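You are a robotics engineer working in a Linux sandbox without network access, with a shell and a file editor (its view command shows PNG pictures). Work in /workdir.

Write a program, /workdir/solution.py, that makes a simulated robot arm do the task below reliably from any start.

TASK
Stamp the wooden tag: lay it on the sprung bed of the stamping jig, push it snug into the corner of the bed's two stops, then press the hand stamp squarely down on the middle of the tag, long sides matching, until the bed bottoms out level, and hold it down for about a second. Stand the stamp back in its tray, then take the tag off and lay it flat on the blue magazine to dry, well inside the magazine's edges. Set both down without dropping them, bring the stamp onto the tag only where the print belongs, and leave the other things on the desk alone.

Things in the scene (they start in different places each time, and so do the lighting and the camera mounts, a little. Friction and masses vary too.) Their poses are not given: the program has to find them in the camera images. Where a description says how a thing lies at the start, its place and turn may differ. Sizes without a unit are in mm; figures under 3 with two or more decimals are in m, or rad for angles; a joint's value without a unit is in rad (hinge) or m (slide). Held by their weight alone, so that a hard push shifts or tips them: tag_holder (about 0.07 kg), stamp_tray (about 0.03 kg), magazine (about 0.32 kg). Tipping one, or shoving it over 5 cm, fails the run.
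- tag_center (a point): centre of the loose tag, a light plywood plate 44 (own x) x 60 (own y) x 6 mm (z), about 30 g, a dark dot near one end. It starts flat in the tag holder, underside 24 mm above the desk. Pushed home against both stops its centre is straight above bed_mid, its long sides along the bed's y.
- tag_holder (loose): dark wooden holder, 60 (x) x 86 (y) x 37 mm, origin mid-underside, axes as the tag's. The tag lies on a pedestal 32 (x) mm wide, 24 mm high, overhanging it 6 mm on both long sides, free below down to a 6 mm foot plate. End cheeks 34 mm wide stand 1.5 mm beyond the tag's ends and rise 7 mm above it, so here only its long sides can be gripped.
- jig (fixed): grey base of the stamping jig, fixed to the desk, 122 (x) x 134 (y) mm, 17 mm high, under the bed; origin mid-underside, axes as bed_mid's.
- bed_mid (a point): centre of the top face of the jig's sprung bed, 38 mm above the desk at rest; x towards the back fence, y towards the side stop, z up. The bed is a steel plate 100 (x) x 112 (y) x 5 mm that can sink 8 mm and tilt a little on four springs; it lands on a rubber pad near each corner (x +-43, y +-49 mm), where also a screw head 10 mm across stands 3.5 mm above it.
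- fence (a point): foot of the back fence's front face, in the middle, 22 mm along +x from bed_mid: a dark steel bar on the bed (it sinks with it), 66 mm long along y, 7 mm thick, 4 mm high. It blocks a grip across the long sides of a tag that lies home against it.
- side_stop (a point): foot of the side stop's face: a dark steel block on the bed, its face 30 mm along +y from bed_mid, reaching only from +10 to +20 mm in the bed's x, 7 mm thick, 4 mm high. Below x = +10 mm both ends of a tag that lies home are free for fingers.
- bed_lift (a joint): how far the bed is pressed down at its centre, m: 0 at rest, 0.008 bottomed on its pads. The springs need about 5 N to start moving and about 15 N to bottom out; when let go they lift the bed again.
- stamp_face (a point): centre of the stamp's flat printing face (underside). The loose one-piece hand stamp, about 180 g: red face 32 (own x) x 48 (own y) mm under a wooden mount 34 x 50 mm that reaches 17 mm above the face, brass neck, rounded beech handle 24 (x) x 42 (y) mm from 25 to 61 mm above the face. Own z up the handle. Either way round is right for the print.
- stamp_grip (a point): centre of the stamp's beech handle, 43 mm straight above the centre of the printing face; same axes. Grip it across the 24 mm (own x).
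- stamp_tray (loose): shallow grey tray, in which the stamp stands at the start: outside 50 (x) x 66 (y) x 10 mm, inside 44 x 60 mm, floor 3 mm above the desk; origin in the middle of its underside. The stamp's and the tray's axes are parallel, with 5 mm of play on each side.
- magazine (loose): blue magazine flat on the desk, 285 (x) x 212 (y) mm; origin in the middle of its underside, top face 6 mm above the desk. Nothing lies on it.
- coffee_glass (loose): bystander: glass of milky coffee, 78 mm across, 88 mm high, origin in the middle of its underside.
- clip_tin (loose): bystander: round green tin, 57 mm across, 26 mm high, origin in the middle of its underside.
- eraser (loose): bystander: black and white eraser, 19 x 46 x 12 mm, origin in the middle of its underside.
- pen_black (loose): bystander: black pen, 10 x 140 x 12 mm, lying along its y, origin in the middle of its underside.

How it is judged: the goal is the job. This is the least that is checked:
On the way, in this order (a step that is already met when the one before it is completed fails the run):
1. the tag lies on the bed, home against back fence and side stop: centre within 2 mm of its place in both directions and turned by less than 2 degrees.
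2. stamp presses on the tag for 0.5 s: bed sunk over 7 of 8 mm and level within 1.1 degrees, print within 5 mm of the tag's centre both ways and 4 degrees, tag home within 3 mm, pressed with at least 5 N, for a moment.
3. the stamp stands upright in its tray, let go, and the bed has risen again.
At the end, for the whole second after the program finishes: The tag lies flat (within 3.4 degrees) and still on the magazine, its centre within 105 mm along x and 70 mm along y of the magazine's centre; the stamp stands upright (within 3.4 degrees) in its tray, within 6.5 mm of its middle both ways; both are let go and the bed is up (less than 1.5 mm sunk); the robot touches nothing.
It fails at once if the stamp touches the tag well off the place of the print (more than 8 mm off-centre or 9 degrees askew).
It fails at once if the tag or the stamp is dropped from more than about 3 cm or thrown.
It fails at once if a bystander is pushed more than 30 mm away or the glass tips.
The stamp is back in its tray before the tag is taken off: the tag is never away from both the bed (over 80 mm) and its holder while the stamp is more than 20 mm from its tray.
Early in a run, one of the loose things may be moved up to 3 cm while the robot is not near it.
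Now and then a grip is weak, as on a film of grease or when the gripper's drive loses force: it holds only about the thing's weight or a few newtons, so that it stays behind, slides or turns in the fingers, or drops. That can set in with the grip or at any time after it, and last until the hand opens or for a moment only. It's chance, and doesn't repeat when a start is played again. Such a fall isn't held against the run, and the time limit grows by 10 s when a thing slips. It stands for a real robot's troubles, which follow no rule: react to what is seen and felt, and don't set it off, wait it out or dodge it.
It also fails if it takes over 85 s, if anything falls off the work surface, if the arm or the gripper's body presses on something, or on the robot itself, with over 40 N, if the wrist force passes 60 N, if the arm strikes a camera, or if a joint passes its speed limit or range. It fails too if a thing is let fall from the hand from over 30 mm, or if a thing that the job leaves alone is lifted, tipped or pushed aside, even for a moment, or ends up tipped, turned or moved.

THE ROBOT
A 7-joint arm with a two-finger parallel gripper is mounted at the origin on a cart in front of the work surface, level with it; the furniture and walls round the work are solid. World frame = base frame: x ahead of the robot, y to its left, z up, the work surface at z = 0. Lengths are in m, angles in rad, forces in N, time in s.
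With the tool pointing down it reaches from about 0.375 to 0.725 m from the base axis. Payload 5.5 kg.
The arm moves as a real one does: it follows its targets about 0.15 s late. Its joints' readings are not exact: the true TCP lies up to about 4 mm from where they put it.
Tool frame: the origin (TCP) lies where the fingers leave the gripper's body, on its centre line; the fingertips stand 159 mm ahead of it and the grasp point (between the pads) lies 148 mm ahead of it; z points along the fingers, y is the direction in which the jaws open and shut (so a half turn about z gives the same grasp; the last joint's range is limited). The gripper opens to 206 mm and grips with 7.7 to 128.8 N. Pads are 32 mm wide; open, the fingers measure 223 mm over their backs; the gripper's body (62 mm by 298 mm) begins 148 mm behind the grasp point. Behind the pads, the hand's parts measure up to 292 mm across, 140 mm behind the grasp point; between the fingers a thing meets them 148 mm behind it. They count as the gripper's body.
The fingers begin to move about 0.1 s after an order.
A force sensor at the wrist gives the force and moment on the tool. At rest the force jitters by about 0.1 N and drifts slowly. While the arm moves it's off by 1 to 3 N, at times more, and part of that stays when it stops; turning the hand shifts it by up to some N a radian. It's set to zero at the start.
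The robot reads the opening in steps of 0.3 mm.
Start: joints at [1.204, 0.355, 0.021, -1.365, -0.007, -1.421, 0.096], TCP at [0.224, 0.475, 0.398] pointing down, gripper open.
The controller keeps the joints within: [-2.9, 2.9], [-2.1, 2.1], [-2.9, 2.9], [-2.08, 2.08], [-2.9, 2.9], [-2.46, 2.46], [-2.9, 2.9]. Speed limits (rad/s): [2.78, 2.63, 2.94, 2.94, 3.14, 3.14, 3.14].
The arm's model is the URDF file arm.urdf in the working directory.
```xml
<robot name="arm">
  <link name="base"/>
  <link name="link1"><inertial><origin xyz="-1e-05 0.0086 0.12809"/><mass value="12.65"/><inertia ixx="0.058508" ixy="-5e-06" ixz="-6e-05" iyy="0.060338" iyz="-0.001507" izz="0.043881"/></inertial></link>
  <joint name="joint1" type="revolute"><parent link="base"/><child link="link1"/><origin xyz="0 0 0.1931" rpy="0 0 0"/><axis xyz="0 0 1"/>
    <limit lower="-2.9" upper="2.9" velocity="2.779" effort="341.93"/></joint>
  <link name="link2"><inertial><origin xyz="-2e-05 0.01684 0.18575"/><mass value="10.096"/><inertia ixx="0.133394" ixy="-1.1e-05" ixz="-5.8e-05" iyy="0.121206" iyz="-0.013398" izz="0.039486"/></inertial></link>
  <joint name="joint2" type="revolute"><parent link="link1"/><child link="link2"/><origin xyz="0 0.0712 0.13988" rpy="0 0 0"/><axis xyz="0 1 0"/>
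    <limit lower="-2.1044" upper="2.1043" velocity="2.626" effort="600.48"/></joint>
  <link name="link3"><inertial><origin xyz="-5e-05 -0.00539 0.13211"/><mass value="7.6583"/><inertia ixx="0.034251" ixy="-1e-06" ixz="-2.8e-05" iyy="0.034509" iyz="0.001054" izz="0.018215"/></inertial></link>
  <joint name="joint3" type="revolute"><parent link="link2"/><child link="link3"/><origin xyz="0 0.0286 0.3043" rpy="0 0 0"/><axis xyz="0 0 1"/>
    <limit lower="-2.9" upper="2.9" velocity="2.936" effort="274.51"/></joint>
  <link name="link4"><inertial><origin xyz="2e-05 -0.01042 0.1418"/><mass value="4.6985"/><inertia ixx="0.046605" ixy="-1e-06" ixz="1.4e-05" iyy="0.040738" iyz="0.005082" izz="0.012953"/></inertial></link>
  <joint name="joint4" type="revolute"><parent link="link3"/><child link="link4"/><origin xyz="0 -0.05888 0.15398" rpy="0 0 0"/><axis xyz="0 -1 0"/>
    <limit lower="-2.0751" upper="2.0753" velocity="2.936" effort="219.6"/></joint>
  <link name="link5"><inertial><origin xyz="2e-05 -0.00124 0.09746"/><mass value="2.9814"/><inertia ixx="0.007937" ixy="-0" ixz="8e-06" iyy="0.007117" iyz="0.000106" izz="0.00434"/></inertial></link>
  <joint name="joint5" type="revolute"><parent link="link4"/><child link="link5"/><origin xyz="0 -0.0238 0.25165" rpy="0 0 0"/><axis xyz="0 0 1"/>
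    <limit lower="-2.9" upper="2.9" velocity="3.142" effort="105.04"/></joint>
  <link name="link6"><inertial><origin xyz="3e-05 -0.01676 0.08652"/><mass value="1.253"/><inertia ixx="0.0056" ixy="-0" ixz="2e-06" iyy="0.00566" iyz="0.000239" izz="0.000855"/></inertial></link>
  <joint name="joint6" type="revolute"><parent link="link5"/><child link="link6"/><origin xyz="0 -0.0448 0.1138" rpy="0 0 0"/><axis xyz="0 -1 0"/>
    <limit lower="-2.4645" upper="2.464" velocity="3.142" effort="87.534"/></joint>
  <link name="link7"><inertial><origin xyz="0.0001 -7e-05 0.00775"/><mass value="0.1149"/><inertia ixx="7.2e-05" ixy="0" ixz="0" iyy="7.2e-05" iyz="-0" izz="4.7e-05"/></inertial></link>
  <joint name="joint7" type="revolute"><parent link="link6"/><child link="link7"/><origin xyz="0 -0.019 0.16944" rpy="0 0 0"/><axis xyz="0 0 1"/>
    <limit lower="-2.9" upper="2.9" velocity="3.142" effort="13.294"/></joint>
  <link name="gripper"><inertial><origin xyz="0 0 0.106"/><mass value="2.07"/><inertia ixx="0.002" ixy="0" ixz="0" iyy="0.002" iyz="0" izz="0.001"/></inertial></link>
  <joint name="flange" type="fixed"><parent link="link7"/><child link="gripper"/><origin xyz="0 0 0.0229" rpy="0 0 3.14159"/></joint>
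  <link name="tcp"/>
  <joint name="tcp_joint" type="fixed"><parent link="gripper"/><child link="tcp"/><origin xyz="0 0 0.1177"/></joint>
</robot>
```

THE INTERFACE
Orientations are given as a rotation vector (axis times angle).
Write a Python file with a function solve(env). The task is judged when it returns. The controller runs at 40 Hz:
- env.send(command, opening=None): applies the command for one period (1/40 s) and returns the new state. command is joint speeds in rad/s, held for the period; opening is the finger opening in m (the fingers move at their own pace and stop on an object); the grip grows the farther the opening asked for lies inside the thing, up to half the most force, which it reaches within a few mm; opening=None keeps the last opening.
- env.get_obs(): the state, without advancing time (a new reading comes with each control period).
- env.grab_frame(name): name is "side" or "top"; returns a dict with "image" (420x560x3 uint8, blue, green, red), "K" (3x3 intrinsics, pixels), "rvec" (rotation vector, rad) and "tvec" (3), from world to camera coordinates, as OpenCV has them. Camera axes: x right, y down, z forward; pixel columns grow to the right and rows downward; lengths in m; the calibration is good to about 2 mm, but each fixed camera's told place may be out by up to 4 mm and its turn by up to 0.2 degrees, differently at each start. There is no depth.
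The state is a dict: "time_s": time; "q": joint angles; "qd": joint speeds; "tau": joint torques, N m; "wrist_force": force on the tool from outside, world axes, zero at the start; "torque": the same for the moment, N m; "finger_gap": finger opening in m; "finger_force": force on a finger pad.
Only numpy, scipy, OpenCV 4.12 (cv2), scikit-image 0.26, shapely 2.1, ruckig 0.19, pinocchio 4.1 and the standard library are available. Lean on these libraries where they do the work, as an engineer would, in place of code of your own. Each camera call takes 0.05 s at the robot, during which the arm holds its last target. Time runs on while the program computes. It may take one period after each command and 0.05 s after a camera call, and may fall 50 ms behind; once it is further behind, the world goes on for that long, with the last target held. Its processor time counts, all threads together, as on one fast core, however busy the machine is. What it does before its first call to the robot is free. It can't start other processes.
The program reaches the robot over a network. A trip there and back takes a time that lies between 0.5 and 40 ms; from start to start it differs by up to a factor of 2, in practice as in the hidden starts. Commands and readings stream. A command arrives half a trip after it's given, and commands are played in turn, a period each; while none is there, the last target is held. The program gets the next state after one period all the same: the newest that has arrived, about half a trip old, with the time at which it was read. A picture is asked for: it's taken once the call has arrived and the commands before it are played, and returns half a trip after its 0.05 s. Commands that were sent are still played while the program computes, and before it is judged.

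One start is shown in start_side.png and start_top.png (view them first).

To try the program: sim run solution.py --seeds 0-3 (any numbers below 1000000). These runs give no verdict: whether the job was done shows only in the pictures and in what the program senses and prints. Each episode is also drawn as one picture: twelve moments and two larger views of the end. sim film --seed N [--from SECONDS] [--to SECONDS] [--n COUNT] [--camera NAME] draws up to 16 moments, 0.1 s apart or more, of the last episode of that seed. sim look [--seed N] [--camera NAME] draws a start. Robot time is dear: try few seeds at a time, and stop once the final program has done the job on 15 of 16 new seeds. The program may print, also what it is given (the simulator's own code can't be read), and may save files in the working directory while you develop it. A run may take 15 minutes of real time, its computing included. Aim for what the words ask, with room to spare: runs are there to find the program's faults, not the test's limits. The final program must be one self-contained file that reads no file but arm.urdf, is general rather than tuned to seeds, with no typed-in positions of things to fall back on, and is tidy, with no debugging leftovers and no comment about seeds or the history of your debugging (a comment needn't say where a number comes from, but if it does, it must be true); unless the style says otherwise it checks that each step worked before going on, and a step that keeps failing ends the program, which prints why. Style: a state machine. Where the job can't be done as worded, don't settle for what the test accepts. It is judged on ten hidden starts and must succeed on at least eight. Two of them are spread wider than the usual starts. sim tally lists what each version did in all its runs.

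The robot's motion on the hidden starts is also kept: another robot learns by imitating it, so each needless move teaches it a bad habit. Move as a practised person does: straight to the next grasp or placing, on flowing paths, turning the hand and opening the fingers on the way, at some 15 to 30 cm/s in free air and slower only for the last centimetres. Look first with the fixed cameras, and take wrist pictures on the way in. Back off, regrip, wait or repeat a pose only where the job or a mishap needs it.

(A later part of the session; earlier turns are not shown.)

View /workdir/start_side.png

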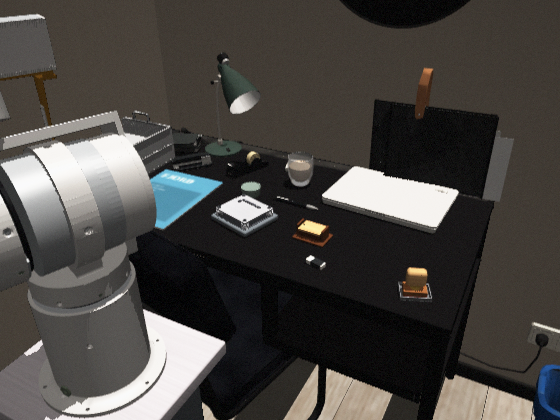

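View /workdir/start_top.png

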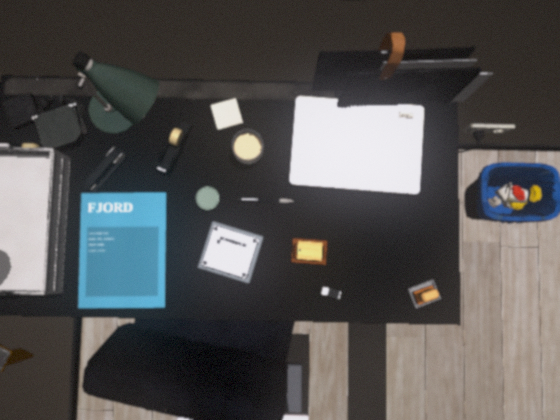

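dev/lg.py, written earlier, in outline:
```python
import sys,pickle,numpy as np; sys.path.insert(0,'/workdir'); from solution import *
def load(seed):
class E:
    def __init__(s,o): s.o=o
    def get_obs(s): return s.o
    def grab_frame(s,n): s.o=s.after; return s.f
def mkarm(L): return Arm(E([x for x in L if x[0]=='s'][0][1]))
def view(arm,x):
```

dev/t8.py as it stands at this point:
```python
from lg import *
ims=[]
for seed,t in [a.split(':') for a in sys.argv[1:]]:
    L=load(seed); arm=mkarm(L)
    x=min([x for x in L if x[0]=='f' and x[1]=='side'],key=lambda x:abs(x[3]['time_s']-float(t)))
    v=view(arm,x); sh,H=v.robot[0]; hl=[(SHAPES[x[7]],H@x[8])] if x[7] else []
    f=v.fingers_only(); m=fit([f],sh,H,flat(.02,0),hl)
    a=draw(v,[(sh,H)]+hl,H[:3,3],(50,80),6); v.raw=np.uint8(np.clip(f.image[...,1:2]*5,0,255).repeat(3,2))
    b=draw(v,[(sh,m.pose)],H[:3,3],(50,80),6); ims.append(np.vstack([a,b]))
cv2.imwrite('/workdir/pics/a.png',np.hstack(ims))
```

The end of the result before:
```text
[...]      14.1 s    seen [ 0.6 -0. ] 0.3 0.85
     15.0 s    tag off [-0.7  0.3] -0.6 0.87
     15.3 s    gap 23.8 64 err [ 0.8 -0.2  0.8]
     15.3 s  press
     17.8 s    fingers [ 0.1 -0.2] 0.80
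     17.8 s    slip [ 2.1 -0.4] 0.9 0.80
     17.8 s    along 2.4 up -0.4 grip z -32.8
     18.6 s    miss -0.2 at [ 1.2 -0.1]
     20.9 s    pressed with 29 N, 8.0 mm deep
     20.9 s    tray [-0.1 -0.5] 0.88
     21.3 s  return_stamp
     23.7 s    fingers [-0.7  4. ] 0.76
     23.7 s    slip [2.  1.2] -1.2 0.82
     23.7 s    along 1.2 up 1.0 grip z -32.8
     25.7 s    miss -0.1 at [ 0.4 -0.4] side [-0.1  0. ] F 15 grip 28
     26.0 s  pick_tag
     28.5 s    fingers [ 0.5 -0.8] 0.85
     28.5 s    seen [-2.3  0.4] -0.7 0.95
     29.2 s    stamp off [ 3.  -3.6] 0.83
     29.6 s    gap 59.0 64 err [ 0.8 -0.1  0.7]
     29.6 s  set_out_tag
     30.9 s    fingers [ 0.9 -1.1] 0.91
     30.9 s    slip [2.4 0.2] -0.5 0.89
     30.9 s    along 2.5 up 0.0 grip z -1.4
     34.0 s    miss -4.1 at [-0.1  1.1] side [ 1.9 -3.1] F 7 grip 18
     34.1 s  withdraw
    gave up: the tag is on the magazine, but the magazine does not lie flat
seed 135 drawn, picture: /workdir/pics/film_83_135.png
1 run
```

```bash
cd /workdir/dev; grep -n -B32 "24.0 s    miss 6.8" all.txt | cut -d- -f2-; python3 lg.py 108 23.8 28.4 5
```

View /workdir/pics/film_83_135.png

```text
      3.2 s    seen [-1.2 -1.4] -0.6 0.98
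      4.2 s    gap 43.5 64 err [ 1.4 -0.1  1. ]
      4.2 s  lay_tag
      5.4 s    fingers [1.1 0.6] 0.92
      5.4 s    slip [ 1.1 -1.7] 1.5 0.93
      5.4 s    along 1.0 up -1.8 grip z 1.2
      6.4 s    miss -0.2 at [ 1.  -0.3] side [ 1.2 -0.2] F 6 grip 67
      6.5 s  push_home
     10.4 s    force [12.9 18.2] -5.8
     10.5 s    stops felt [-0.4  0.3] mm
     10.5 s  pick_stamp
     12.4 s    fingers [-0.5  2.6] 0.93
     12.4 s    seen [ 0.2 -0.4] -0.6 0.81
     13.4 s    tag off [0.4 0.5] -0.6 1.00
     13.7 s    gap 23.8 64 err [ 0.7 -0.3  0.7]
     13.7 s  press
     15.7 s    fingers [ 0.3 -0.5] 0.86
     15.7 s    slip [ 1.6 -1.1] -1.0 0.77
     15.7 s    along 1.1 up -1.1 grip z -32.7
     16.6 s    miss -0.3 at [ 1.1 -0.1]
     18.7 s    pressed with 28 N, 7.9 mm deep
     18.8 s    tray [-0.1 -0.1] 0.85
     19.1 s  return_stamp
     21.1 s    fingers [-0.4  2.3] 0.83
     21.1 s    slip [ 1.5 -0.3] -0.8 0.79
     21.1 s    along 1.8 up -0.4 grip z -32.7
     22.3 s    miss 6.8 at [0.8 0.1] side [0.1 1. ] F 15 grip 26
     22.3 s    the stamp has come down on the tray's rim
     22.3 s  return_stamp
     22.8 s    fingers [-0.2  1.3] 0.88
     22.8 s    slip [-1.9  0. ] 0.2 0.85
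     22.8 s    along -1.9 up 0.2 grip z -32.7
1.4] side [ 1.6 -0.5] F 11 grip 26
23.925 cmd [ 554.8 -458.1   42.4] act [ 554.6 -459.6   42.3] -13.3 F [ 1.   3.2 10.6] gap 23.8 26
    ##   miss 6.8 at [ 0.2 -1.4] side [ 1.6 -0.5] F 11 grip 26
    ##   the stamp has come down on the tray's rim
    ## return_stamp
24.050 cmd [ 554.8 -458.1   42.3] act [ 554.6 -459.6   42.3] -13.3 F [ 1.   3.3 10.6] gap 23.8 26
24.175 cmd [ 554.8 -458.1   45.1] act [ 554.6 -459.6   42.2] -13.3 F [ 1.4  3.  10.4] gap 23.8 64
24.300 cmd [ 554.7 -458.1   56. ] act [ 554.4 -459.5   42.4] -13.3 F [ 0.9 -1.7  0.7] gap 23.8 64
24.425 cmd [ 552.6 -456.8   63.1] act [ 551.2 -457.2   47.5] -13.3 F [-1.5  0.3 -3.9] gap 23.8 64
    pic side 24.45 24.5
    ##   fingers [-0.1  1. ] 0.88
    ##   slip [-0.4  0.1] -0.1 0.85
    ##   along -0.4 up -0.1 grip z -32.7
24.600 cmd [ 551.3 -455.6   59.3] act [ 554.3 -458.9   62.4] -13.3 F [ 0.1 -0.3 -1. ] gap 23.8 64
24.725 cmd [ 551.3 -455.6   49.1] act [ 552.6 -457.1   62.7] -13.2 F [-0.8  0.6 -2.3] gap 23.8 26
24.850 cmd [ 551.3 -455.6   45.3] act [ 551.9 -456.1   55.2] -13.2 F [ 0.   0.  -2.4] gap 23.8 26
24.975 cmd [ 551.3 -455.6   44.4] act [ 550.8 -455.2   48.3] -13.2 F [-0.4  0.  -3. ] gap 23.8 26
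25.100 cmd [ 551.3 -455.6   43.5] act [ 551.4 -455.7   45.6] -13.2 F [-0.4  0.  -1.7] gap 23.8 16
25.225 cmd [ 551.3 -455.6   42.6] act [ 552.2 -456.1   44.8] -13.2 F [-0.2 -0.2 -1.9] gap 23.8 26
25.350 cmd [ 551.3 -455.6   41.7] act [ 552.3 -456.2   43.9] -13.2 F [-0.1  0.3 -2. ] gap 23.8 26
25.475 cmd [ 551.3 -455.6   40.9] act [ 551.8 -455.8   42.5] -13.2 F [-0.5  0.1 -1.8] gap 23.8 26
25.600 cmd [ 551.3 -455.6   42.1] act [ 551.7 -456.    42. ] -13.2 F [ 1.   3.9 10.4] gap 23.8 26
25.725 cmd [ 551.3 -455.6   42.1] act [ 551.7 -456.    42. ] -13.2 F [ 1.   3.6 10.6] gap 23.8 26
    ##   miss 6.6 at [ 0.5 -0.4] side [-0.2 -0.7] F 11 grip 26
    ##   the stamp has come down on the tray's rim
    ## return_stamp
25.850 cmd [ 551.3 -455.6   42.4] act [ 551.7 -456.    42. ] -13.2 F [ 1.   3.6 10.6] gap 23.8 26
25.975 cmd [ 551.3 -455.6   48.5] act [ 551.7 -456.    42.1] -13.2 F [ 1.3  3.4 10.4] gap 23.8 64
26.100 cmd [ 551.6 -455.    60. ] act [ 550.1 -455.    43. ] -13.2 F [ 0.1  0.1 -3.4] gap 23.8 64
    pic side 26.2 26.25
    ##   fingers [-0.1  1.1] 0.91
    ##   slip [ 0.4 -6.4] -0.8 0.81
    ##   along 0.1 up -6.2 grip z -32.7
26.275 cmd [ 553.3 -452.4   62.9] act [ 551.3 -454.7   56.9] -13.3 F [-0.3 -1.  -0.8] gap 23.8 64
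26.400 cmd [ 553.5 -452.    57.6] act [ 555.1 -454.6   63.2] -13.2 F [-0.   0.3 -1.4] gap 23.8 28
26.525 cmd [ 553.5 -452.1   52.7] act [ 554.6 -453.1   62.1] -13.2 F [-0.9  0.3 -1.2] gap 23.8 26
26.650 cmd [ 553.5 -452.1   51.1] act [ 554.3 -452.8   58. ] -13.2 F [-0.1  0.  -1.8] gap 23.8 26
26.775 cmd [ 553.5 -452.1   50.2] act [ 553.7 -452.2   54.1] -13.2 F [-0.3 -0.2 -1.9] gap 23.8 26
26.900 cmd [ 553.5 -452.1   49.3] act [ 554.1 -452.5   51.9] -13.2 F [-0.2  0.  -2.1] gap 23.8 26
27.025 cmd [ 553.5 -452.1   48.5] act [ 554.1 -452.5   50.5] -13.2 F [-0.4 -0.2 -1.9] gap 23.8 26
27.150 cmd [ 553.5 -452.1   47.6] act [ 553.9 -452.4   49.3] -13.2 F [-0.5 -0.  -2. ] gap 23.8 26
27.275 cmd [ 553.5 -452.1   46.7] act [ 553.9 -452.3   48.3] -13.2 F [-0.4  0.1 -1.8] gap 23.8 26
27.400 cmd [ 553.5 -452.1   45.8] act [ 554.  -452.3   47.4] -13.2 F [-0.1  0.1 -2. ] gap 23.8 26
27.525 cmd [ 553.5 -452.1   45. ] act [ 554.  -452.3   46.5] -13.2 F [-0.1  0.  -2.1] gap 23.8 26
27.650 cmd [ 553.5 -452.1   44.1] act [ 554.  -452.3   45.6] -13.2 F [-0.3  0.1 -1.9] gap 23.8 26
27.775 cmd [ 553.5 -452.1   43.2] act [ 553.9 -452.3   44.7] -13.2 F [-0.4  0.1 -2. ] gap 23.8 26
27.900 cmd [ 553.5 -452.1   42.3] act [ 554.  -452.3   43.8] -13.2 F [-0.4  0.2 -2.1] gap 23.8 26
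28.025 cmd [ 553.5 -452.1   41.5] act [ 553.9 -452.3   42.9] -13.2 F [-0.5 -0.2 -1.8] gap 23.8 26
28.150 cmd [ 553.5 -452.1   40.6] act [ 554.  -452.3   42.1] -13.2 F [-1.4 -0.6  6.7] gap 23.8 26
    ##   miss 0.4 at [ 0.6 -0.2] side [-0.3  0.8] F 12 grip 26
28.275 cmd [ 553.5 -452.1   42.1] act [ 554.  -452.3   42. ] -13.2 F [-2.8 -0.5 12.1] gap 23.8 26
    pic top 28.325 28.375
```

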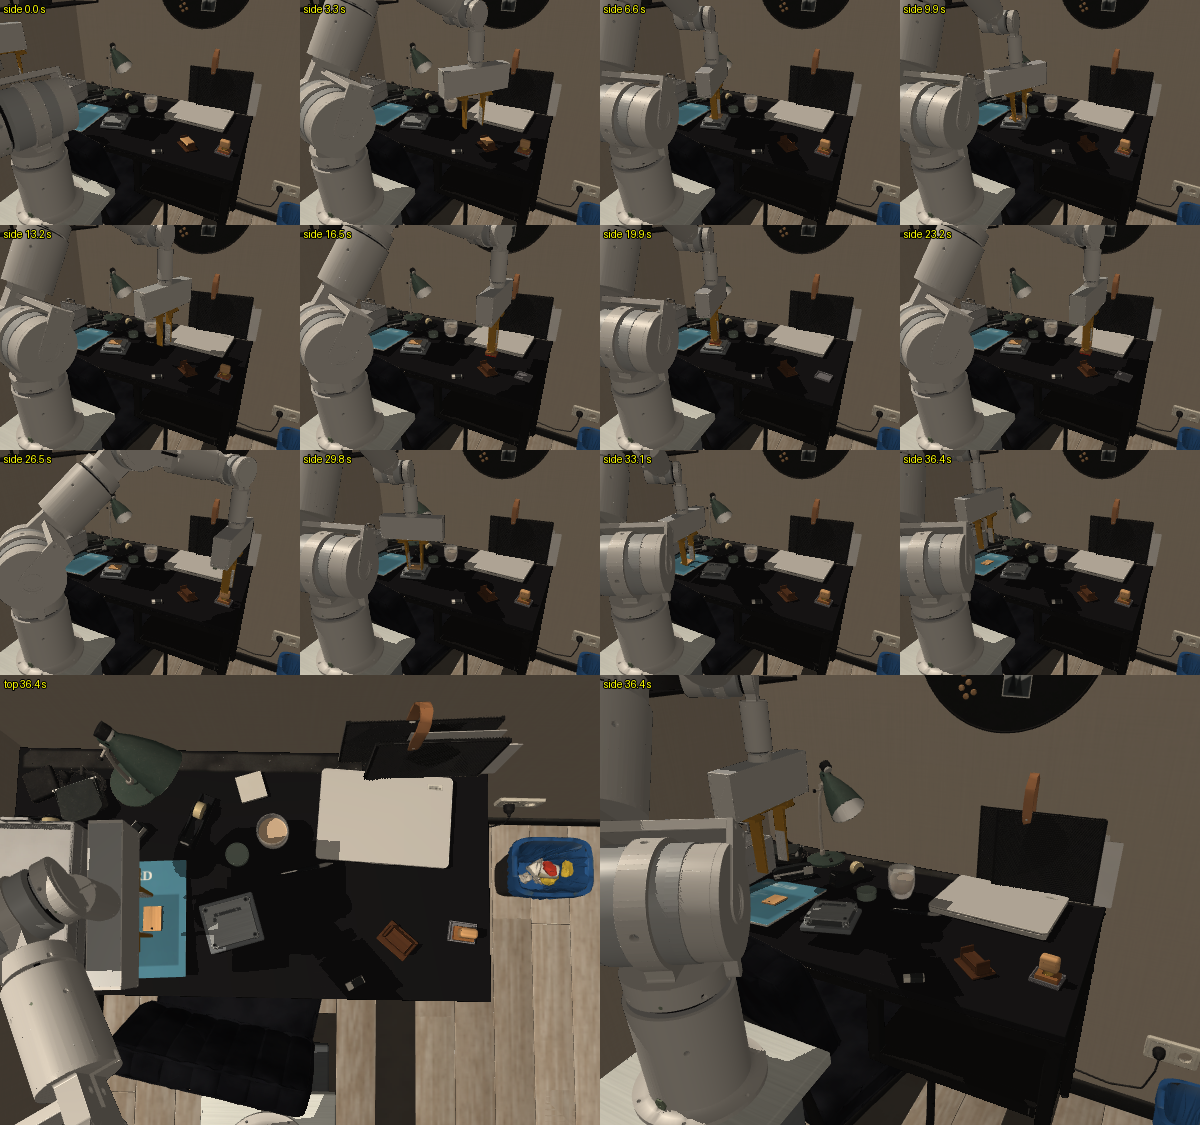

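```bash
cd /workdir/dev; cat > t11.py <<'E'
from lg import *
def chk(sc,side):
    shape, pose, others = SHAPES["magazine"], sc.pose["magazine"], sc.solids("magazine")
    lying = fit([side], shape, pose, flat(15 * MM, 0), others, rounds=(1, 0.3)); starts=[]
    for a,b in 9 * DEG * np.vstack([np.eye(2), -np.eye(2)]):
        t = twisted(pose, (0, 0, 0, a, b, 0), pose); starts.append(frame(z=- apply(t, shape.corners)[:, 2].min()) @ t)
    t = best_fit([side], shape, starts, (0, 10 * MM, 12 * MM, 5 * DEG, 5 * DEG, 0), others)
    return '%.2f/%.2f t%.0f z%.0f low%.0f'%(lying.support,t.support,tilt_of(t.pose)/DEG,t.pose[2,3]*1e3,apply(t.pose,shape.corners)[:,2].min()*1e3)
for seed in (3,135,108,102,112,113,6,7,9,10,11,12,2,5):
    L=load(seed); arm=mkarm(L); F=[x for x in L if x[0]=='f']; print(seed,end=': ')
    sc=Scene(); sc.pose=dict(F[-1][5]); sc.pose.pop('tag',0); sc.desk=0
    tops=[x for x in F if x[1]=='top' and x[3]['time_s']>12]; sc.spot_magazine(view(arm,tops[0]))
    for x in [x for x in F if x[1]=='side' and x[3]['time_s']>12]:
        v=view(arm,x)
        if v.robot[0][1][1,3]<-.1: print(chk(sc,v),end='; ')
    print()
E
python3 t11.py
```

```text
3: 0.71/0.91 t8 z15 low-10; 0.65/0.91 t8 z15 low-9; 0.66/0.92 t8 z16 low-9; 0.65/0.92 t8 z15 low-10; 
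135: 0.70/0.87 t5 z14 low-1; 0.71/0.85 t5 z15 low-1; 0.67/0.89 t5 z14 low-2; 
108: 0.95/0.99 t0 z5 low5; 0.95/0.97 t0 z5 low5; 0.93/0.98 t1 z6 low3; 0.93/0.97 t1 z6 low4; 0.91/0.99 t0 z5 low5; 0.98/0.96 t0 z4 low4; 
102: 0.92/0.92 t0 z-1 low-2; 0.92/0.94 t0 z-1 low-1; 0.92/0.94 t1 z-2 low-4; 0.93/0.93 t1 z1 low-1; 
112: 0.88/0.89 t1 z3 low-0; 0.88/0.88 t1 z3 low1; 0.88/0.88 t1 z3 low0; 0.88/0.88 t1 z4 low1; 
113: 0.99/0.96 t1 z2 low0; 1.00/0.97 t1 z1 low-0; 0.93/0.90 t1 z3 low1; 
6: 0.98/0.95 t1 z4 low2; 0.96/0.95 t1 z5 low3; 0.94/0.94 t1 z5 low3; 0.97/0.95 t1 z5 low3; 
7: 0.99/0.99 t0 z3 low2; 0.99/0.99 t0 z3 low3; 0.99/0.98 t0 z3 low2; 
9: 0.96/0.94 t1 z1 low-0; 0.96/0.92 t1 z1 low-0; 0.98/0.93 t1 z3 low1; 
10: 0.89/0.90 t0 z3 low2; 0.88/0.90 t0 z3 low2; 0.89/0.90 t1 z4 low2; 
11: 0.91/0.91 t0 z4 low3; 0.90/0.94 t1 z5 low4; 0.92/0.92 t0 z3 low2; 0.90/0.90 t1 z4 low2; 0.94/0.94 t1 z5 low3; 
12: 0.99/1.00 t0 z-0 low-1; 0.99/1.00 t0 z0 low-1; 0.97/1.00 t0 z1 low1; 
2: 0.88/0.89 t1 z0 low-2; 0.88/0.89 t1 z-1 low-4; 0.88/0.88 t1 z-2 low-4; 0.88/0.89 t0 z-1 low-2; 0.88/0.89 t1 z-2 low-4; 0.88/0.89 t0 z0 low-0; 
5: 0.97/0.97 t1 z4 low1; 0.97/0.97 t1 z3 low1;
```

```bash
cd /workdir/dev; python3 lg.py 135 33.6 34.1 4; python3 - <<'E'
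from lg import *
L=load(135); arm=mkarm(L); ims=[]
F=[x for x in L if x[0]=='f']
M=F[2][5]['magazine']
for x in [F[0],F[1],F[2],F[3]]+[x for x in F if x[3]['time_s']>25.5][:2]+F[4:6]:
    v=view(arm,x)
    im=draw(v,[(SHAPES['magazine'],M)],M[:3,3],(150,150),3); cv2.putText(im,'%s %.1f'%(x[1],x[3]['time_s']),(5,20),0,.7,(0,255,255),2); ims.append(im)
cv2.imwrite('/workdir/pics/a.png',np.vstack([np.hstack(ims[i:i+4]) for i in range(0,len(ims),4)]))
for seed in (0,1,2,3,4,5,6,7,8,9,10,11,12,102,107,108,112,113,135):
    L=load(seed); arm=mkarm(L); F=[x for x in L if x[0]=='f']; sc=Scene(); v=view(arm,F[0]); sc.survey(v,view(arm,F[1])); P=dict(sc.pose)
    x=[x for x in F if x[1]=='top' and x[3]['time_s']>9 and not x[7]][0]; x=x[:6]+({'top':np.zeros(3)},)+x[7:]; v=view(arm,x); ok=sc.spot_magazine(v)
    print(seed,ok,P['magazine'][:2,3]*1e3,'moved',(sc.pose['magazine']-P['magazine'])[:2,3]*1e3,'%.1f'%(wrap(yaw_of(sc.pose['magazine'])-yaw_of(P['magazine']),np.pi)/DEG))
E
```

View /workdir/pics/a.png

```text
33.683 cmd [558.4 273.   20.5] act [559.1 273.   22. ] 1.8 F [-1.4 -0.7  3.8] gap 59.8 18
33.783 cmd [558.4 273.   19.8] act [559.1 273.   21.3] 1.8 F [-1.1 -0.8  5. ] gap 59.8 18
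33.883 cmd [558.4 273.   19.1] act [559.1 273.   20.6] 1.8 F [-1.8 -0.7  6.2] gap 59.8 18
33.983 cmd [558.4 273.   19.7] act [559.1 272.9  20. ] 1.8 F [-1.8 -0.9  7.4] gap 59.8 18
    ##   miss -4.1 at [-0.1  1.1] side [ 1.9 -3.1] F 7 grip 18
34.083 cmd [558.4 273.   20.5] act [559.1 272.9  19.7] 1.8 F [-1.  -0.6  6.7] gap 59.8 18
0 True [535.8 276.4] moved [  2.9 -18. ] -0.0
1 True [545.6 231.2] moved [ 23. -10.] 0.0
2 True [545.  301.1] moved [11.2  9.8] 1.0
3 True [547.8 289. ] moved [23.3 -1.2] -1.3
4 True [544.4 256.1] moved [17.9 -8.8] -0.0
5 True [533.8 299.5] moved [-26.6  11.8] -0.0
6 True [549.2 240.6] moved [23.6 -2.6] -0.1
7 True [541.1 324.2] moved [-14.   -7.5] 0.0
8 True [539.5 287.9] moved [15.   2.7] -0.1
9 True [536.  296.7] moved [15.1  8.7] 0.2
10 True [541.5 279.2] moved [  6.8 -19.8] 0.0
11 True [531.6 299.8] moved [-8.4 25.6] 0.0
12 True [544.  302.1] moved [-13.3   9.8] -0.0
102 True [539.1 323.2] moved [-20.7   2.9] -2.6
107 True [538.3 233.4] moved [-12.  -23.8] 0.0
108 True [537.4 307.8] moved [-20.9 -11.2] -0.1
112 True [527.1 314.1] moved [ 4.3 16.7] -0.5
113 True [537.4 206.5] moved [15.3 -7.5] -0.0
135 True [537.4 312.9] moved [15.3  3.7] -1.9
```

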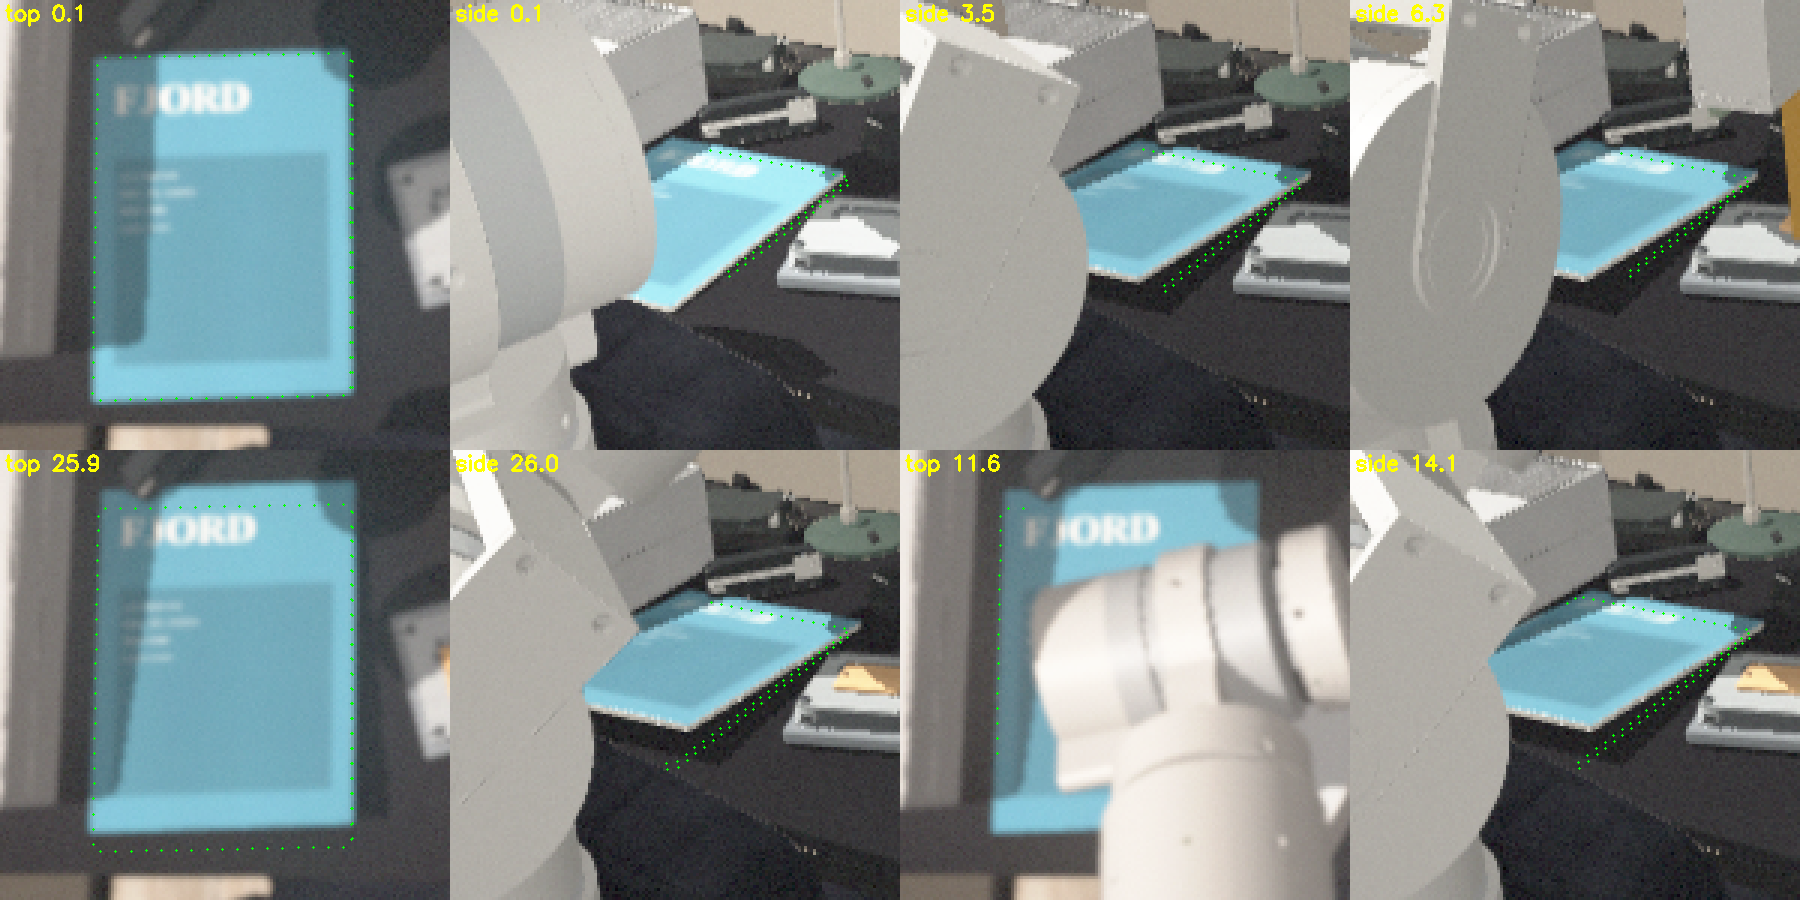

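```bash
cd /workdir; cat > dev/exp2.py <<'E'
import sys,pickle,numpy as np
sys.path.insert(0,'/workdir')
import importlib.util
spec=importlib.util.spec_from_file_location('solution','/workdir/solution.py'); S=importlib.util.module_from_spec(spec); spec.loader.exec_module(S)
np.set_printoptions(precision=1,suppress=True); MM=1e-3
def solve(env):
    j=S.Job(env); a=j.arm; sc=j.scene; pics=[]
    def look(tag):
        t=j.look('top'); s=j.look('side',at='magazine'); ok=sc.spot_magazine(t); sc.check_magazine_lies_flat(s); M=sc.pose['magazine']
        print(tag,ok,M[:3,3]*1e3,'yaw %.1f tilt %.1f'%(S.yaw_of(M)/S.DEG,S.tilt_of(M)/S.DEG),M[:2,2]/S.DEG); pics.append((t.sharp.astype('u1'),s.sharp.astype('u1'))); pickle.dump(pics,open('/workdir/dev/exp2.pkl','wb'))
    j.survey(); print(sc.pose['magazine'][:3,3]*1e3); a.opening=0.02
    def go(x,y,z): h=S.frame(x,y,z); g=a.nearest([h,h@S.HALF_TURN]); a.cross(g,max(z,.09),a.goal[2]+.02); a.run(limit=20)
    go(.5,-.2,.12); a.wait(.6); look('start')
    M=sc.pose['magazine']; p=M[:2,3]+[.07,.03]; go(*p,.09); h=sc.heights(p,'glass')[0]; print('surface',h*1e3)
    a.add(S.Stroke(S.vertical(h+.012-a.goal[2]),.15)); a.run(); a.wait(.2); F0=a.state['wrist_force'].copy(); x0=a.hand[:3,3].copy(); drag=False
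    for i in range(320):
        F=a.state['wrist_force']-F0; drag|=F[2]>24
        if i%6==0: print(i,(a.target[:3]-x0)*1e3,(a.hand[:3,3]-x0)*1e3,F)
        if np.linalg.norm(F)>46 or a.hand[0,3]-x0[0]<-.022: break
        a.slide([-.008*drag,0,np.clip((F[2]-28)*.0005,-.007,.01)])
    print('end',(a.hand[:3,3]-x0)*1e3,F); a.give_way(); a.add(S.Stroke(S.vertical(.03),.05)); a.run(limit=99); go(.5,-.2,.12); look('after drag')
E
sim run dev/exp2.py --seeds 135
```

```text
seed 135: stopped at 6.21 s: the arm or the gripper's body pressed on something with over 40 N (arm wrist1 on wall_shelf_c6) (6.21 s, 0.2 s of it while the program computed)
  peaks (forces smoothed over 0.04 s; joint_speed as a share of its limit): {'wrist_N': 17.11, 'joint_speed': 0.26}
  printed:
    [537.4 312.9   0. ]
    start True [550.2 317.1  12.8] yaw -88.9 tilt 4.8 [3.9 2.8]
seed 135 drawn, picture: /workdir/pics/film_84_135.png
1 run
```

```bash
cd /workdir; sim film --seed 135 --from 6.0 --to 6.2 --n 2 --camera side; sim film --seed 135 --from 6.0 --to 6.2 --n 2 --camera top; sim --help | head -30
```

View /workdir/pics/film_84_135.png

```text
picture: /workdir/pics/part_3_135.png
picture: /workdir/pics/part_4_135.png
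usage: sim [-h] {run,look,film,tally} ...

positional arguments:
  {run,look,film,tally}

options:
  -h, --help            show this help message and exit
```

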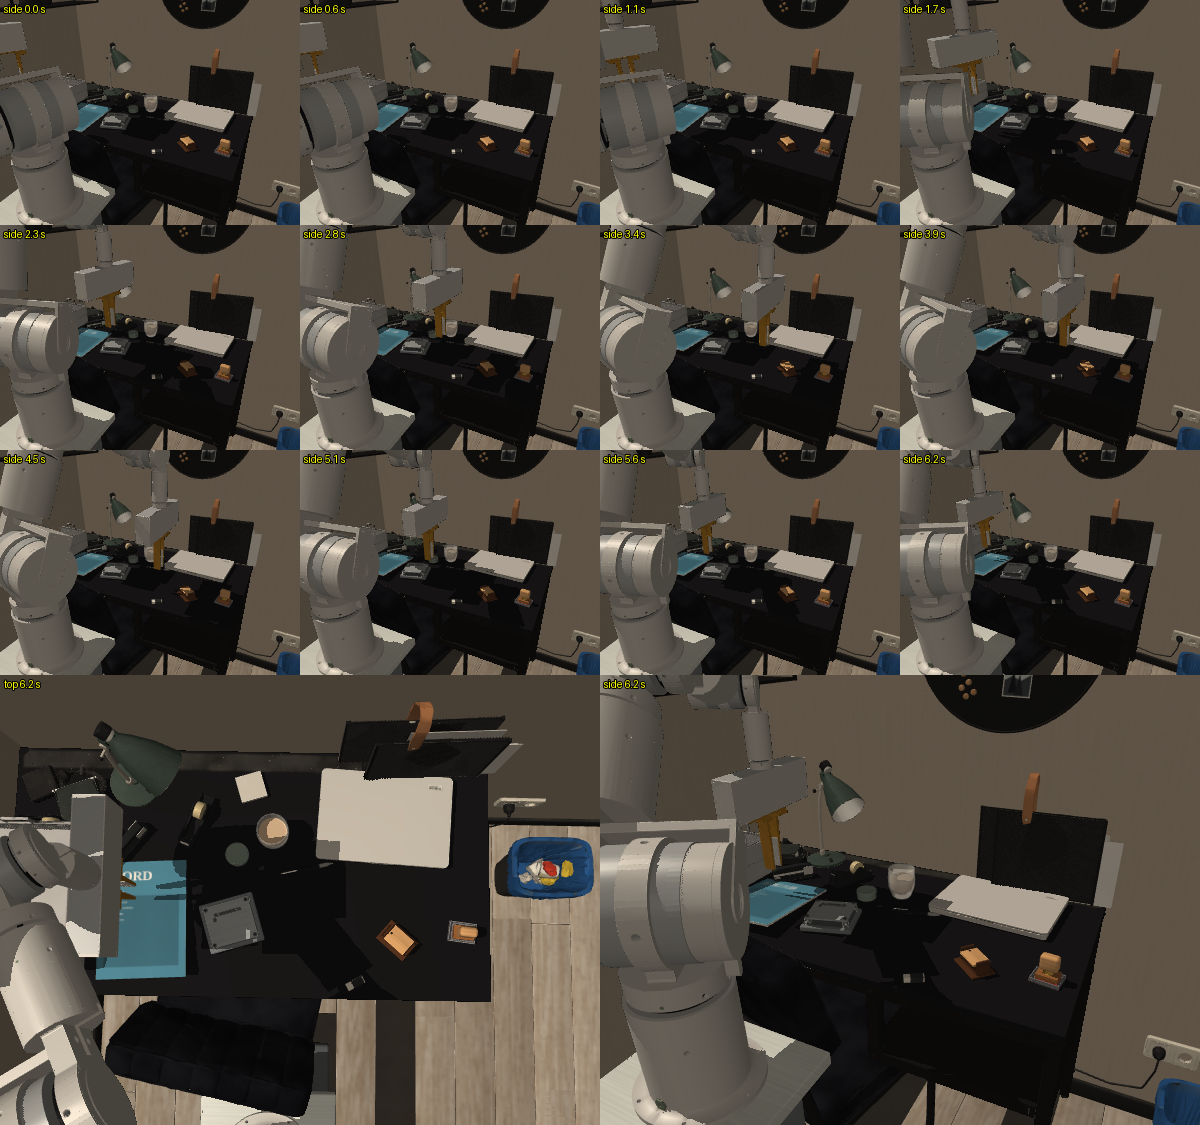

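```bash
cd /workdir/dev; python3 - <<'E'
from lg import *
import glob
np.set_printoptions(precision=3)
ims=[];R=[]
for f in sorted(glob.glob('starts/*.pkl')):
    d=pickle.load(open(f,'rb')); v=View(d['side'],np.zeros(3)); p=v.project(np.array([.6,.42,.6])); R.append((p[1],f,v,d))
R.sort(key=lambda r:-r[0])
for p,f,v,d in R[:6]:
    print(f,p,v.eye)
    im=np.uint8(255*(d['side']['image'][:70,:280]/255)**.45); im=cv2.resize(im,None,fx=3,fy=3,interpolation=cv2.INTER_NEAREST)
    for x in (.4,.5,.6,.7,.8,.9,1.0):
        for y,c in ((.4,(0,255,0)),(.5,(0,0,255))):
            u=(v.project(np.array([x,y,.6]))+.5)*3; cv2.circle(im,tuple(u.astype(int).tolist()),2,c,-1)
    ims.append(im)
cv2.imwrite('/workdir/pics/a.png',np.vstack([np.hstack(ims[i:i+2]) for i in (0,2,4)]))
E
```

View /workdir/pics/a.png

```text
starts/113.pkl -17.545317967487097 [-0.439 -0.579  0.699]
starts/127.pkl -18.209723173788237 [-0.418 -0.585  0.692]
starts/138.pkl -18.93975092987469 [-0.44  -0.581  0.684]
starts/135.pkl -19.41412266303699 [-0.433 -0.591  0.667]
starts/111.pkl -19.70746343781187 [-0.426 -0.579  0.681]
starts/134.pkl -19.85459224031115 [-0.444 -0.562  0.681]
```

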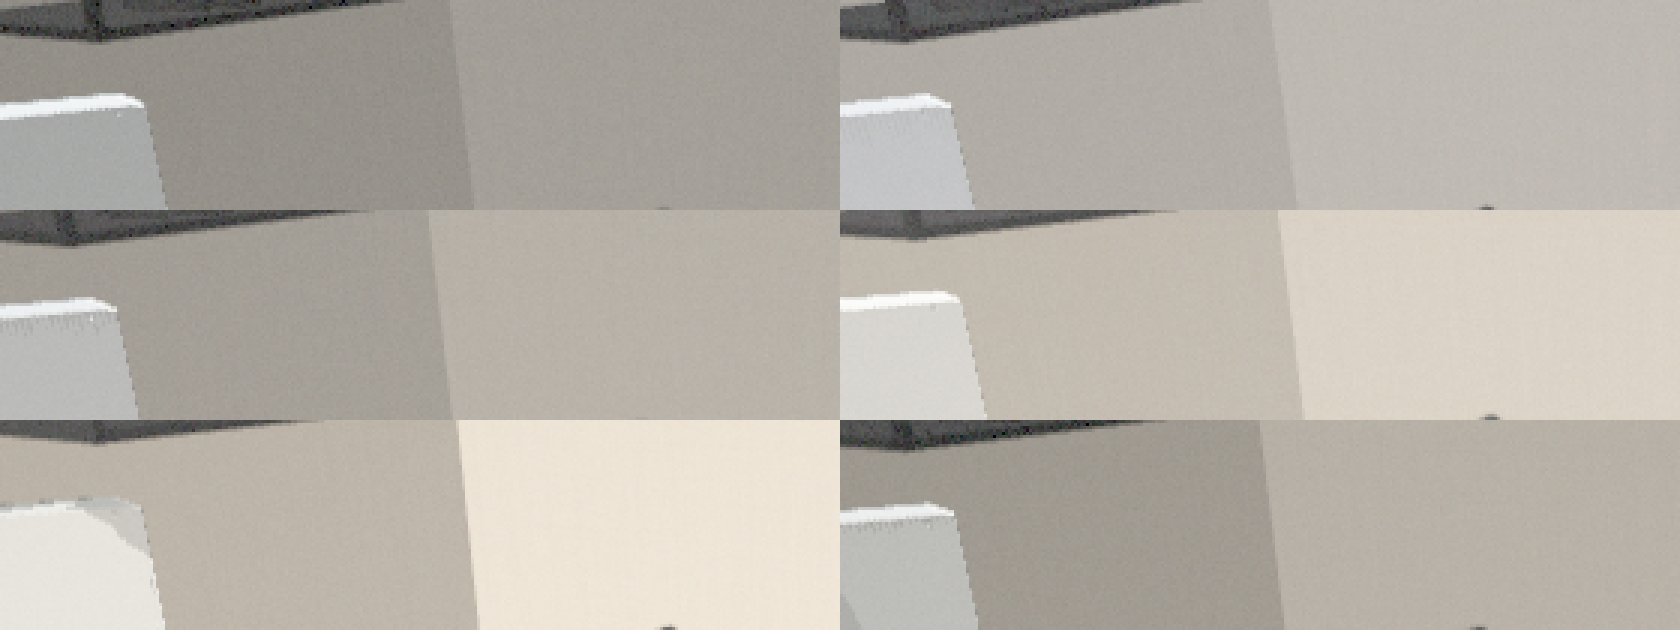

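```bash
cd /workdir/dev; python3 - <<'E'
from lg import *
np.set_printoptions(precision=3)
obs={113:(99,42),127:(908-840,42),138:(72,246-210),135:(918-840,240-210),111:(99,443-420),134:(908-840,451-420)}
A=np.zeros((3,3));b=np.zeros(3)
for s,uv in obs.items():
    d=pickle.load(open(f'starts/{s}.pkl','rb')); v=View(d['side'],np.zeros(3)); r=v.rays(np.array([uv])/3-.5)[0]
    print(s,[v.eye+r*(y-v.eye[1])/r[1] for y in (.38,.42,.46,.5)]); r/=np.linalg.norm(r); P=np.eye(3)-np.outer(r,r); A+=P; b+=P@v.eye
print(np.linalg.solve(A,b))
L=load(7); arm=mkarm(L); o=[x for x in L if x[0]=='s'][-1][1]; H=arm.hand_pose(o['q']); print('seed7 hit',H[:3,3],[arm.data.oMi[i].translation.copy() for i in (5,6)])
for seed in (102,112,108,9,2,5,135):
    L=load(seed); arm=mkarm(L); R=[]
    for x in L:
        if x[0]=='s':
            arm.hand_pose(x[1]['q']); T5,T6=arm.data.oMi[5].homogeneous,arm.data.oMi[6].homogeneous
            R.append(apply(T5,[0,0,.1138]))
    R=np.array(R); m=R[:,0]>.33; print(seed,R[m][R[m][:,1].argmax()],R[0],R[-1], R[np.argmax(m)])
q=arm.joints
for i in range(20): q=arm.solve_joints(np.array([.62,.34,.12,0,0]),q)
arm.hand_pose(q); print('exp hit',apply(arm.data.oMi[5].homogeneous,[0,0,.1138]),arm.data.oMi[5].translation)
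arm.hand_pose(o['q']); print('7 hit',apply(arm.data.oMi[5].homogeneous,[0,0,.1138]))
E
```

```text
113 [array([0.308, 0.38 , 0.562]), array([0.34 , 0.42 , 0.556]), array([0.371, 0.46 , 0.55 ]), array([0.402, 0.5  , 0.545])]
127 [array([0.321, 0.38 , 0.562]), array([0.351, 0.42 , 0.556]), array([0.382, 0.46 , 0.551]), array([0.413, 0.5  , 0.545])]
138 [array([0.308, 0.38 , 0.56 ]), array([0.339, 0.42 , 0.555]), array([0.371, 0.46 , 0.549]), array([0.402, 0.5  , 0.544])]
135 [array([0.313, 0.38 , 0.561]), array([0.344, 0.42 , 0.557]), array([0.374, 0.46 , 0.552]), array([0.405, 0.5  , 0.548])]
111 [array([0.319, 0.38 , 0.564]), array([0.35 , 0.42 , 0.559]), array([0.382, 0.46 , 0.554]), array([0.413, 0.5  , 0.549])]
134 [array([0.317, 0.38 , 0.561]), array([0.35 , 0.42 , 0.556]), array([0.382, 0.46 , 0.551]), array([0.414, 0.5  , 0.546])]
[0.308 0.371 0.563]
seed7 hit [0.531 0.293 0.05 ] [array([0.398, 0.37 , 0.549]), array([0.506, 0.407, 0.505])]
102 [0.331 0.354 0.651] [0.164 0.496 0.707] [0.477 0.331 0.574] [0.331 0.354 0.651]
112 [0.493 0.362 0.485] [0.164 0.496 0.707] [0.493 0.361 0.574] [0.334 0.328 0.673]
108 [0.331 0.349 0.661] [0.164 0.496 0.707] [0.48  0.336 0.574] [0.331 0.349 0.661]
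9 [0.331 0.348 0.649] [0.164 0.496 0.707] [0.515 0.335 0.577] [0.331 0.348 0.649]
2 [0.506 0.372 0.475] [0.164 0.496 0.707] [0.506 0.372 0.475] [0.331 0.308 0.673]
5 [0.471 0.37  0.515] [0.164 0.496 0.707] [0.471 0.37  0.541] [0.333 0.3   0.67 ]
135 [0.333 0.334 0.663] [0.164 0.496 0.707] [0.526 0.327 0.592] [0.333 0.334 0.663]
exp hit [0.585 0.394 0.589] [0.491 0.332 0.604]
7 hit [0.474 0.437 0.497]
```

```bash
cd /workdir/dev; python3 - <<'E'
from lg import *
np.set_printoptions(precision=3)
def dist(p): return np.hypot(max(0,.36-p[0]),max(0,.44-p[1]))
def clear(arm,q):
    arm.hand_pose(q); T4,T5=arm.data.oMi[4].homogeneous,arm.data.oMi[5].homogeneous
    return np.array([dist(apply(T5,[0,0,.1138])),dist(T5[:3,3]),dist(apply(T4,[0,0,.1])),dist(T4[:3,3])])
for seed in (6,7,8,9,11,102,112,135):
    L=load(seed); arm=mkarm(L); print(seed,L[-1][0],np.min([clear(arm,x[1]['q']) for x in L if x[0]=='s' and x[1]['time_s']<3],0),[x for x in L if x[0]=='f'][2][5]['tag'][:2,3])
for t in [(.644,-.115),(.617,-.079),(.68,-.05),(.7,0),(.45,-.1),(.55,-.45)]:
    arm=mkarm(L); st=arm.crossing(np.array([*t,.07,0,0])); q=arm.joints; R=[]
    for u in np.linspace(0,.6,60): q=arm.solve_joints(arm.origin+st.at_share(u),q); R.append(clear(arm,q))
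    print(t,np.min(R,0))
E
```

```text
6 m [0.101 0.208 0.356 0.429] [ 0.591 -0.301]
7 s [0.096 0.204 0.344 0.407] [ 0.614 -0.124]
8 m [0.083 0.192 0.335 0.417] [ 0.526 -0.108]
9 m [0.085 0.193 0.336 0.415] [ 0.536 -0.094]
11 m [0.1   0.208 0.354 0.42 ] [ 0.618 -0.232]
102 m [0.08  0.188 0.333 0.421] [ 0.503 -0.138]
112 m [0.093 0.202 0.351 0.438] [ 0.455 -0.399]
135 s [0.091 0.2   0.347 0.432] [ 0.515 -0.307]
(0.644, -0.115) [0.101 0.211 0.356 0.432]
(0.617, -0.079) [0.096 0.207 0.352 0.433]
(0.68, -0.05) [0.09  0.202 0.333 0.412]
(0.7, 0) [0.076 0.188 0.312 0.393]
(0.45, -0.1) [0.089 0.199 0.349 0.438]
(0.55, -0.45) [0.11  0.218 0.357 0.438]
```

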